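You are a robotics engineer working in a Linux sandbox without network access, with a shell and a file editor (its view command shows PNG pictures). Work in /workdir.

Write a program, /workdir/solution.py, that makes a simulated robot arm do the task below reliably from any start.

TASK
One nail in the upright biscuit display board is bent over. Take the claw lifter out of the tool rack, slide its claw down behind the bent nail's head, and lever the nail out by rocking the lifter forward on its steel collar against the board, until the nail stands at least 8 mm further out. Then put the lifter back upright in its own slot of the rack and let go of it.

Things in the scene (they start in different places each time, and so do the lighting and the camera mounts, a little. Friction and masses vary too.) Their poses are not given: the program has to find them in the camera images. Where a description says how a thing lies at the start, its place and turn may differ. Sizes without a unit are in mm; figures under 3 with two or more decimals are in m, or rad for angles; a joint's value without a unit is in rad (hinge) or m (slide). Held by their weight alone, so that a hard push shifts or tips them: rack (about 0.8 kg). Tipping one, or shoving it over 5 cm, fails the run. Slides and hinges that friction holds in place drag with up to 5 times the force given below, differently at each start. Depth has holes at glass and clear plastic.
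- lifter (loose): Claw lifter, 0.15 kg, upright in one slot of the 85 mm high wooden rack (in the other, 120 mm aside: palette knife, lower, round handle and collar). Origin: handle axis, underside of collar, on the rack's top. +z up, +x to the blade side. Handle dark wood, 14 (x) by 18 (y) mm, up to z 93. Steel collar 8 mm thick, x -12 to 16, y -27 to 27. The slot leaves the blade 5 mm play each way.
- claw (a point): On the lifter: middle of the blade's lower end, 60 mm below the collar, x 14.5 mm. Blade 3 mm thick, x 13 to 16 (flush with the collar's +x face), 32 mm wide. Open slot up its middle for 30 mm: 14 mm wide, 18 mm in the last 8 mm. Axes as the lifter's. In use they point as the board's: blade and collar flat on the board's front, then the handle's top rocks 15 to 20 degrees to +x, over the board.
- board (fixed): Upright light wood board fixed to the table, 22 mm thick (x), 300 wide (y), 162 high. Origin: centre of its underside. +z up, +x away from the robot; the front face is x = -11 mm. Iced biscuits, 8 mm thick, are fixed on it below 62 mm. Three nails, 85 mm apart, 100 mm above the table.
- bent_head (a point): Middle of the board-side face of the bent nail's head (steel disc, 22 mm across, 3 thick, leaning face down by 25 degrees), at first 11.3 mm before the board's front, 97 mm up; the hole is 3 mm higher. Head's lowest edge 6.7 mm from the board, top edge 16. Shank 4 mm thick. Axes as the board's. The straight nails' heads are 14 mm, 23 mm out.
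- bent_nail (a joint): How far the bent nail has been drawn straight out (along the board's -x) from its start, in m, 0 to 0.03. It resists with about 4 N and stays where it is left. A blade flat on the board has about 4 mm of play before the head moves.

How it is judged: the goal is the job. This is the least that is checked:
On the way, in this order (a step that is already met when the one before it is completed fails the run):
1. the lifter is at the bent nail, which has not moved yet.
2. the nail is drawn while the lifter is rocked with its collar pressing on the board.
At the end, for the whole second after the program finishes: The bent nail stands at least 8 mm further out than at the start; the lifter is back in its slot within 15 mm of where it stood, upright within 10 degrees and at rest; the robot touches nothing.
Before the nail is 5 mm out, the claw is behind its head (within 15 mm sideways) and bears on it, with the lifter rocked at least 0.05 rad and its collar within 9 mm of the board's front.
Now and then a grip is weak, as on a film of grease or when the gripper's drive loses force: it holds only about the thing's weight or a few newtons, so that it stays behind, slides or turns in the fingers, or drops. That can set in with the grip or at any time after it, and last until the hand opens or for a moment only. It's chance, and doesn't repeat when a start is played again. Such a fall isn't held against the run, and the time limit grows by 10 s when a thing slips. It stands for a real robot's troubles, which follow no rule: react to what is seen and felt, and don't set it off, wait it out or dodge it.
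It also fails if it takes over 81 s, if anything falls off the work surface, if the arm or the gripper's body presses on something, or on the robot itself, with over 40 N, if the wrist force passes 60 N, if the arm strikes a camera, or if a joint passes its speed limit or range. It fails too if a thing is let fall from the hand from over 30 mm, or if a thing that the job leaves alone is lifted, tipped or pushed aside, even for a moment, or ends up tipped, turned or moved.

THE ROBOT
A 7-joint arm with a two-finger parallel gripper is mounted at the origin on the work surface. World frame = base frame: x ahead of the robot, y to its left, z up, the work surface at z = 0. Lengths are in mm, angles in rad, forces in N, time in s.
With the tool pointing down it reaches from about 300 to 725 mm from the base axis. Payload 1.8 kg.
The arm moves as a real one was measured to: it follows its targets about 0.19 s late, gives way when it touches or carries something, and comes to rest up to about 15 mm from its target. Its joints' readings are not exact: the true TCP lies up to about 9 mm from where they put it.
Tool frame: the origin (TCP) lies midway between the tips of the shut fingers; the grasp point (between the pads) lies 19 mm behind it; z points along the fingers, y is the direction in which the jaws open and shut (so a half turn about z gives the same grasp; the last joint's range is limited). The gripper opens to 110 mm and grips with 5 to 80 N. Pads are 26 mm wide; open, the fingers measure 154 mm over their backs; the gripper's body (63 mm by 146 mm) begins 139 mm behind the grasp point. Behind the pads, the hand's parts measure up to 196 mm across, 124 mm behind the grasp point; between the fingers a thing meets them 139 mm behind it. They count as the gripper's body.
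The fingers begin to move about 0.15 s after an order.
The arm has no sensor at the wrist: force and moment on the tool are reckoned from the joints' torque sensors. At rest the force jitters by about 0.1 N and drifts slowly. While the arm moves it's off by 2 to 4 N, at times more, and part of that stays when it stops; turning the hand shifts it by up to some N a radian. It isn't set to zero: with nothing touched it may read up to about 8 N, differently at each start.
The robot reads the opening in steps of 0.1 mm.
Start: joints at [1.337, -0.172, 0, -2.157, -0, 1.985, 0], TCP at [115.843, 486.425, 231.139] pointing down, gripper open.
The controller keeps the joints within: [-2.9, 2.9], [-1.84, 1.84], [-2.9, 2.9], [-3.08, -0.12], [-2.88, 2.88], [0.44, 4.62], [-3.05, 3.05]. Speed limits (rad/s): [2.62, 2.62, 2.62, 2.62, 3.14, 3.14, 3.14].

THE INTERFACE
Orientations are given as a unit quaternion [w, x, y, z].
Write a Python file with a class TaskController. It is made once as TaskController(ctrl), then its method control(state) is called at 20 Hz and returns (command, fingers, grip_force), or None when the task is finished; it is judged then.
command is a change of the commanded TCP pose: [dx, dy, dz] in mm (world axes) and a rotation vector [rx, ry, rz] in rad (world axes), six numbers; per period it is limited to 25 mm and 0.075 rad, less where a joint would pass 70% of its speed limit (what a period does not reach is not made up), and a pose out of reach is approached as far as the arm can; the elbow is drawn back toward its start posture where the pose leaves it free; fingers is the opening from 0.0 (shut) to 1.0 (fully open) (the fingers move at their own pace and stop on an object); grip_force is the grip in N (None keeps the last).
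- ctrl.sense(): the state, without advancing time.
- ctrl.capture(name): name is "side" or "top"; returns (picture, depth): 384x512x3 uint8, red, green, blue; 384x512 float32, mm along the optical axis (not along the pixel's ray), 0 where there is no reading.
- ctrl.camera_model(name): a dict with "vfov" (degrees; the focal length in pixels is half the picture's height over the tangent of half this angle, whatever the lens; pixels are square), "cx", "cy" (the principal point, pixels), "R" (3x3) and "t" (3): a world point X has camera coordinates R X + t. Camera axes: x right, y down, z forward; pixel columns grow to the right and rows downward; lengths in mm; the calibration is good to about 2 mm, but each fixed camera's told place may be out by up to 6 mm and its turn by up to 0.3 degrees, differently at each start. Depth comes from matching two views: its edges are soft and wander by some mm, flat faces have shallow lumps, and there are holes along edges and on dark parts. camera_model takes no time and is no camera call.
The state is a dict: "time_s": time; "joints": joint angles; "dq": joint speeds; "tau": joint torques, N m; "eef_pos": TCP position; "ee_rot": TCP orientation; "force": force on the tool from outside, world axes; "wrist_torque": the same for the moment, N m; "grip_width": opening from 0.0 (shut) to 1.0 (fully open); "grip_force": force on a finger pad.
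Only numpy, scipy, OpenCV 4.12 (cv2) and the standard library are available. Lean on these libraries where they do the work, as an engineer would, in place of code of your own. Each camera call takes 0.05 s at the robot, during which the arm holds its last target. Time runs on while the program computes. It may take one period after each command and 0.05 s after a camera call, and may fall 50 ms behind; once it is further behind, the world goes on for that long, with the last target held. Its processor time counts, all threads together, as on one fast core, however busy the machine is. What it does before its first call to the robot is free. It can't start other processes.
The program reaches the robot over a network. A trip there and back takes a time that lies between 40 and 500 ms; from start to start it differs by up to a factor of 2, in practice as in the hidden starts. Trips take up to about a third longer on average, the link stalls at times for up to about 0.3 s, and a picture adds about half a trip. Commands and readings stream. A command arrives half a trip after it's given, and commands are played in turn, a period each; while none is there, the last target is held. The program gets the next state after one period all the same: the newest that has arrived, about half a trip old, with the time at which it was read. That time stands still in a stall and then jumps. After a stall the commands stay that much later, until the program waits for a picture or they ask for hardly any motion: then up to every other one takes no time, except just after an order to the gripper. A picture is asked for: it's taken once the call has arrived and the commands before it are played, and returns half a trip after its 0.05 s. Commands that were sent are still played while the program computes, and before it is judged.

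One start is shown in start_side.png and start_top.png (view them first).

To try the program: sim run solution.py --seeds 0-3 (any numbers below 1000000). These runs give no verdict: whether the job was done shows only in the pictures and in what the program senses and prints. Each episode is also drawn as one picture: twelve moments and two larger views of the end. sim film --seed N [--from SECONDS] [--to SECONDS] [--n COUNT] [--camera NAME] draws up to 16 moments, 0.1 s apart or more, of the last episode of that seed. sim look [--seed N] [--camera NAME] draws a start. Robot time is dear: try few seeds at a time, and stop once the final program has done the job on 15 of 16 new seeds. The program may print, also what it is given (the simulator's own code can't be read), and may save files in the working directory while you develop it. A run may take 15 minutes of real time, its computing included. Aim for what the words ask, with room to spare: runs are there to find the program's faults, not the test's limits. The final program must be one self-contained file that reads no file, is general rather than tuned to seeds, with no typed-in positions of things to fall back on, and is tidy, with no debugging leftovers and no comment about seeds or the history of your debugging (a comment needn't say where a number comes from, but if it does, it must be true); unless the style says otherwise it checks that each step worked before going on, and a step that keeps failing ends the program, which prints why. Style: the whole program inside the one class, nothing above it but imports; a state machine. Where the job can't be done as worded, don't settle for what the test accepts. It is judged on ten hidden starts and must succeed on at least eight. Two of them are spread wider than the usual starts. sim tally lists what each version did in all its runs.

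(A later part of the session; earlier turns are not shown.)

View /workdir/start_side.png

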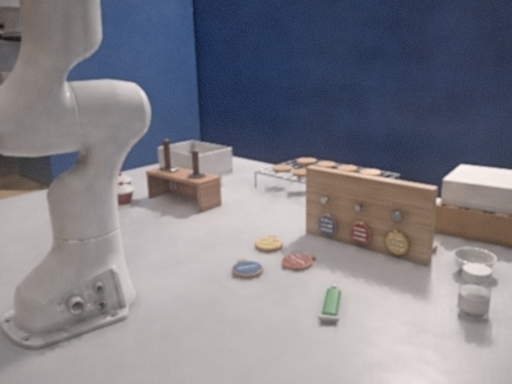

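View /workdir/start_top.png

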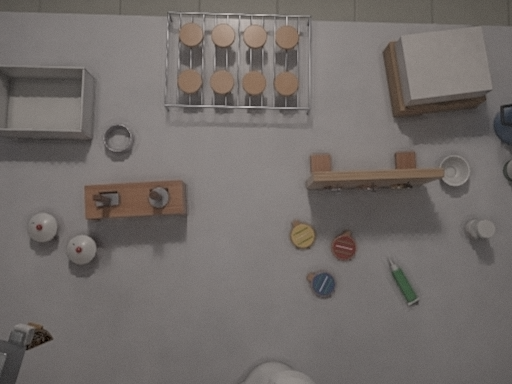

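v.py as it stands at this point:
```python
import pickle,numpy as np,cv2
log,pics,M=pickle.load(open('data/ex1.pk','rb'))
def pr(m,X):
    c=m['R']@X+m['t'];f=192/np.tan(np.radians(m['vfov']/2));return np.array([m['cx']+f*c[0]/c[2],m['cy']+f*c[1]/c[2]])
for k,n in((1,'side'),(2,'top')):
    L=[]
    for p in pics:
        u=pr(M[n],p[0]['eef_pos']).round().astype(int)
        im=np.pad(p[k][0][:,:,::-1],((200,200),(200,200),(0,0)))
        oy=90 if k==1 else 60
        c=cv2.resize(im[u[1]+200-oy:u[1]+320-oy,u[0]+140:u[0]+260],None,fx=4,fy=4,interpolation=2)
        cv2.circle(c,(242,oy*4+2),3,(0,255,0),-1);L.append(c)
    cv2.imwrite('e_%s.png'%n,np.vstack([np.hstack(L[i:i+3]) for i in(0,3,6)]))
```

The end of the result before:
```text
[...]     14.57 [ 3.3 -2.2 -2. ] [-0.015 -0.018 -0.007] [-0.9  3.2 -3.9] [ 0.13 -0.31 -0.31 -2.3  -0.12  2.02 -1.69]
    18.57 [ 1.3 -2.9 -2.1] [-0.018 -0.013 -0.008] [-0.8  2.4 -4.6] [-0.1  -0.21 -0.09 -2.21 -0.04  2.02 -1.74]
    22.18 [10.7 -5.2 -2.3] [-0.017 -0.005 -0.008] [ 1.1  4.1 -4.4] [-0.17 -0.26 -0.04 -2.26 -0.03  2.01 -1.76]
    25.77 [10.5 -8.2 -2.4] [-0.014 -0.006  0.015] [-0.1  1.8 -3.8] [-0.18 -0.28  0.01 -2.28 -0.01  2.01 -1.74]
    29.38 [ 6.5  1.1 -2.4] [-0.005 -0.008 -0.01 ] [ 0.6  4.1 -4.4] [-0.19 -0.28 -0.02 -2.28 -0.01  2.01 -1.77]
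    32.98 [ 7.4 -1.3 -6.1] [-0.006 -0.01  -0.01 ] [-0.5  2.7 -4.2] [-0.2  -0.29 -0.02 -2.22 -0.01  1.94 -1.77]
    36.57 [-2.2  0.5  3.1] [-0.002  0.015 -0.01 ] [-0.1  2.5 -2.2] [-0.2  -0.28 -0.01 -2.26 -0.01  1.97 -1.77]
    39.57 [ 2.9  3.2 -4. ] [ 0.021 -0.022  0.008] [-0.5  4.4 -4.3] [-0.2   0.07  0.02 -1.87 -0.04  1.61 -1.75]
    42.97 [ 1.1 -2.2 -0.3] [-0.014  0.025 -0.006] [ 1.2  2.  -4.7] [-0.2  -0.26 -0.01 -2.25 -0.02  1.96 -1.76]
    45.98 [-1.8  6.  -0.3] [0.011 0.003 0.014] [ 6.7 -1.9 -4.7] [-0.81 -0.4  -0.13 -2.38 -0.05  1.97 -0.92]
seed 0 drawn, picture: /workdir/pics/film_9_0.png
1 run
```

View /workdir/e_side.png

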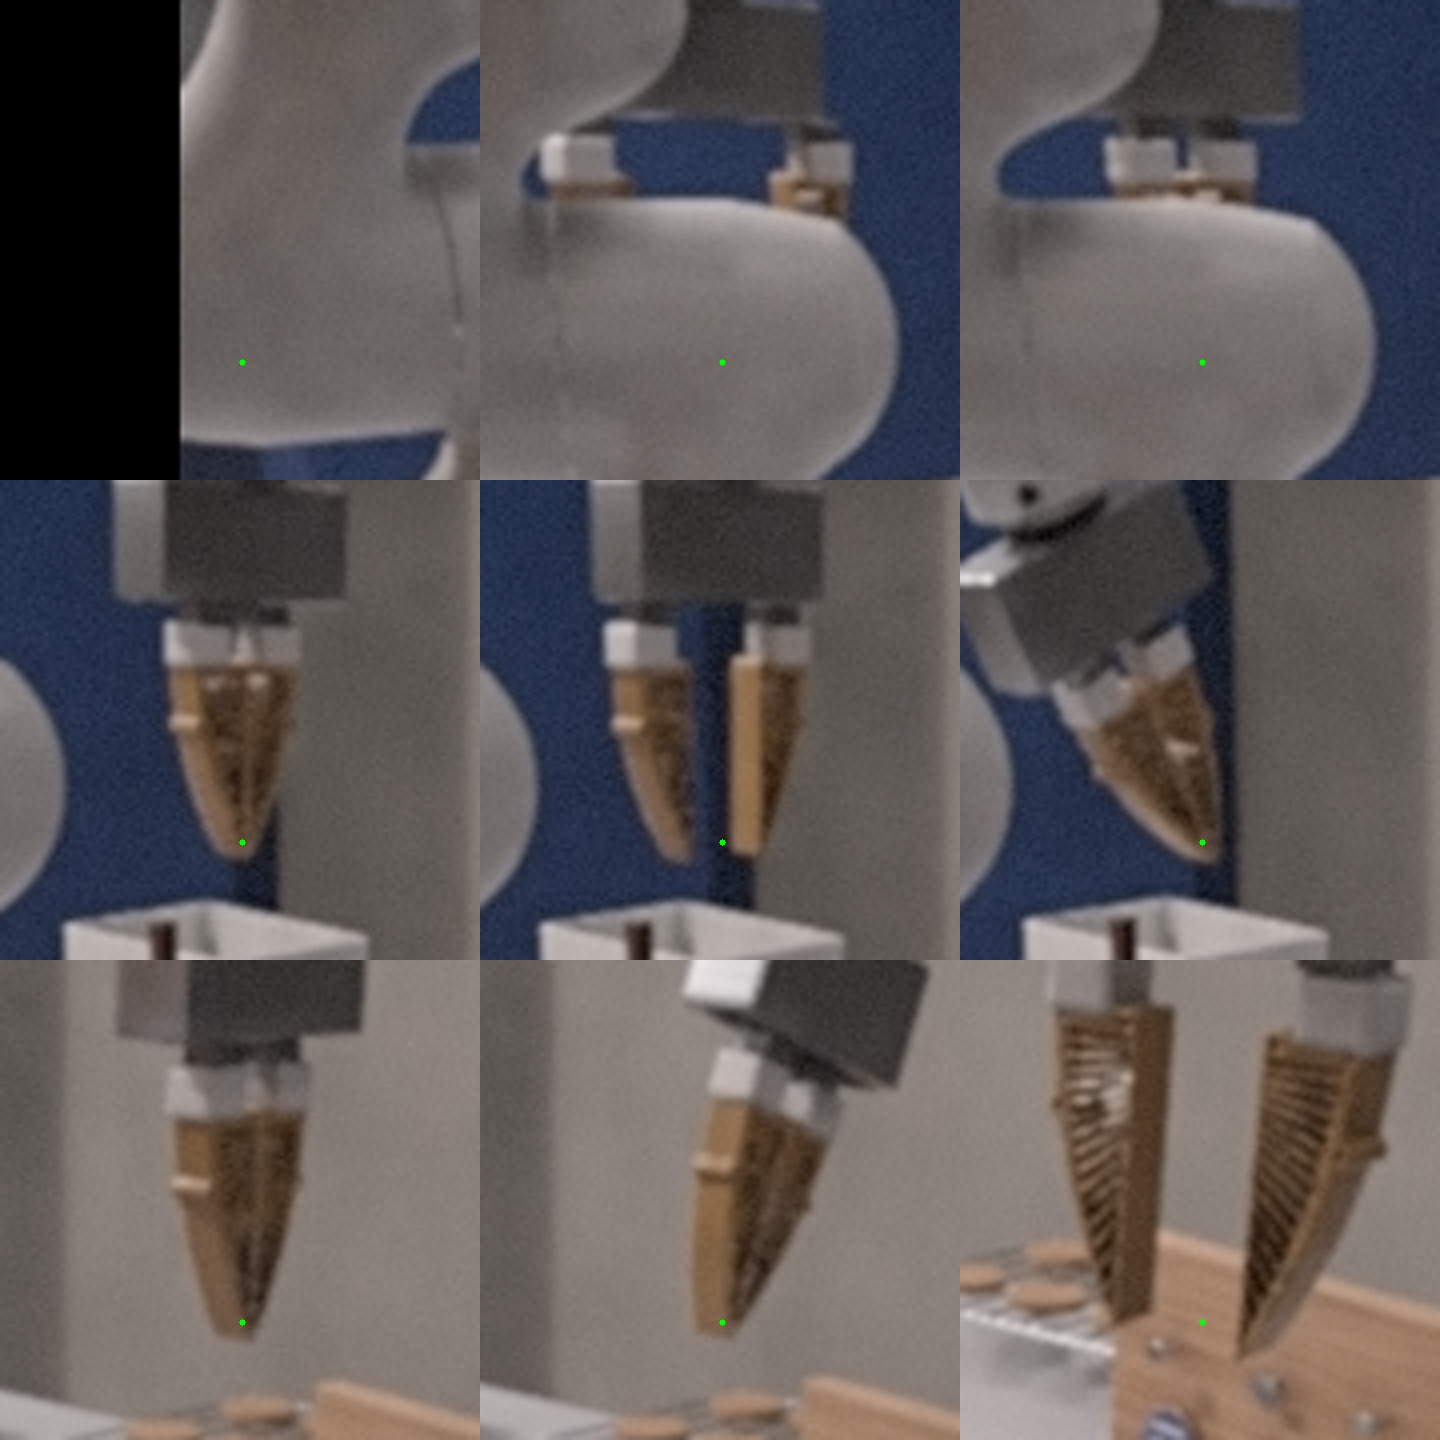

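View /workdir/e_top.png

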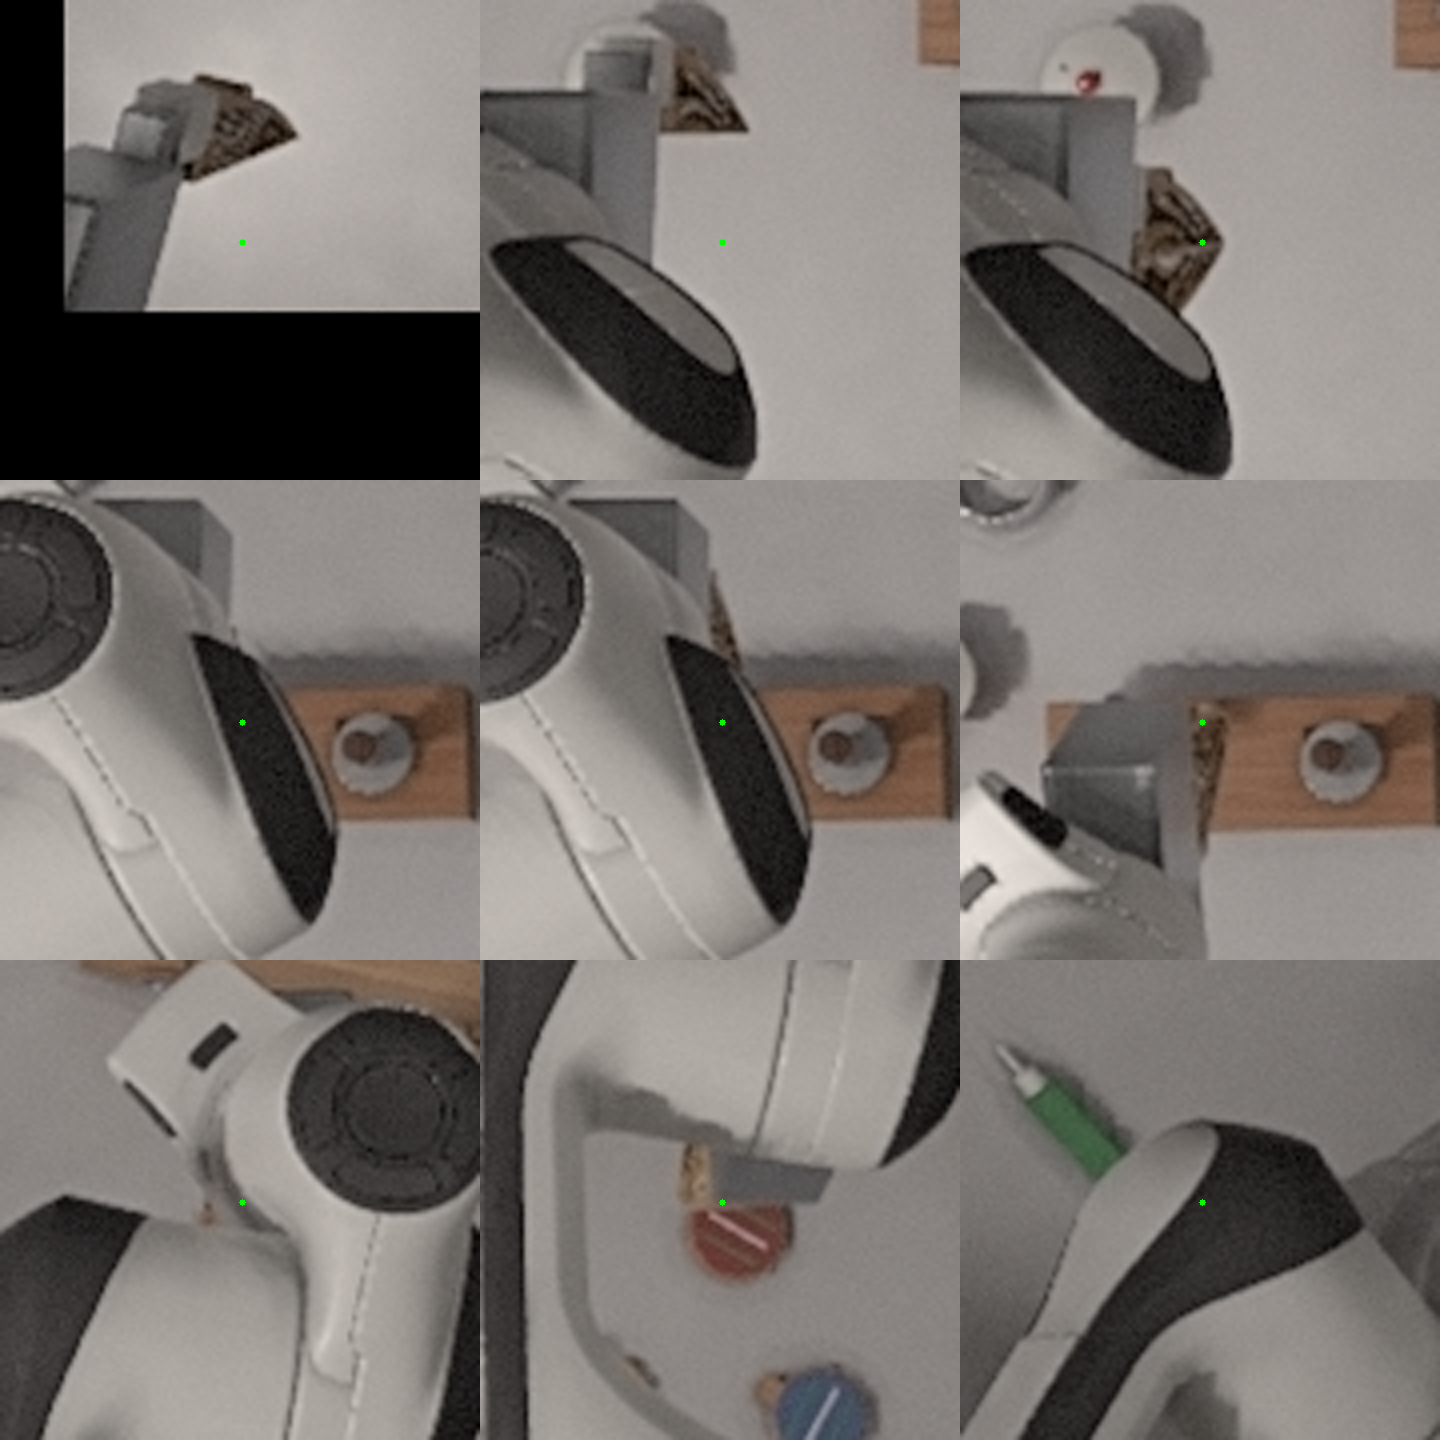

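```bash
cd /workdir; cat > pl.py <<'E'
import numpy as np,cv2
def plot(fn,t,rows,W=1600,H=220):
    cols=[(0,0,220),(0,150,0),(220,0,0),(0,0,0),(200,0,200),(0,160,200),(160,160,0)]
    out=[]
    t=np.array(t)
    for name,Y in rows:
        Y=np.array(Y,float).reshape(len(t),-1);im=np.full((H,W,3),255,'uint8');lo,hi=np.nanmin(Y),np.nanmax(Y)+1e-9
        X=50+(t-t[0])/(t[-1]-t[0])*(W-60)
        for s in range(int(t[0])+1,int(t[-1])+1):
            x=int(50+(s-t[0])/(t[-1]-t[0])*(W-60));cv2.line(im,(x,0),(x,H),(230,230,230));
            if s%2==0 or t[-1]-t[0]<25:cv2.putText(im,str(s),(x,H-2),0,.35,(0,0,0))
        st=10**np.floor(np.log10((hi-lo)/2.5));st*=1 if (hi-lo)/st<8 else 2 if (hi-lo)/st<16 else 5
        for v in np.arange(np.ceil(lo/st),hi/st)*st:
            y=int(H-12-(v-lo)/(hi-lo)*(H-24));cv2.line(im,(50,y),(W,y),(215,215,215));cv2.putText(im,'%g'%round(v,4),(0,y+3),0,.4,(0,0,0))
        for j in range(Y.shape[1]):
            cv2.polylines(im,[np.c_[X,H-12-(np.nan_to_num(Y[:,j],nan=lo)-lo)/(hi-lo)*(H-24)].astype('int32')],False,cols[j%7],1,cv2.LINE_AA)
        cv2.putText(im,name,(60,14),0,.5,(0,0,0));cv2.line(im,(0,H-1),(W,H-1),(0,0,0));out.append(im)
    cv2.imwrite(fn,np.vstack(out))
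E
cat > v.py <<'E'
import pickle,numpy as np,cv2
from pl import plot
from scipy.spatial.transform import Rotation as Ro
log,pics,M=pickle.load(open('data/ex1.pk','rb'))
log=[l for l in log if 13<l[0]['time_s']<43]
t=[l[0]['time_s'] for l in log];g=lambda k:np.array([l[0][k] for l in log])
P=np.array([l[1] for l in log]);o=np.array([450,-100,230])
plot('p.png',t,[('pos',np.clip(np.c_[g('eef_pos')-o,P-o],-20,40)),('rot',(Ro.from_quat(np.roll(g('ee_rot'),-1,1))*Ro.from_quat([l[2] for l in log]).inv()).as_rotvec()),('F',g('force')),('M',g('wrist_torque')),('dq',np.clip(g('dq'),-.15,.15))],H=260)
E
python3 v.py
```

View /workdir/p.png

View /workdir/pics/film_9_0.png

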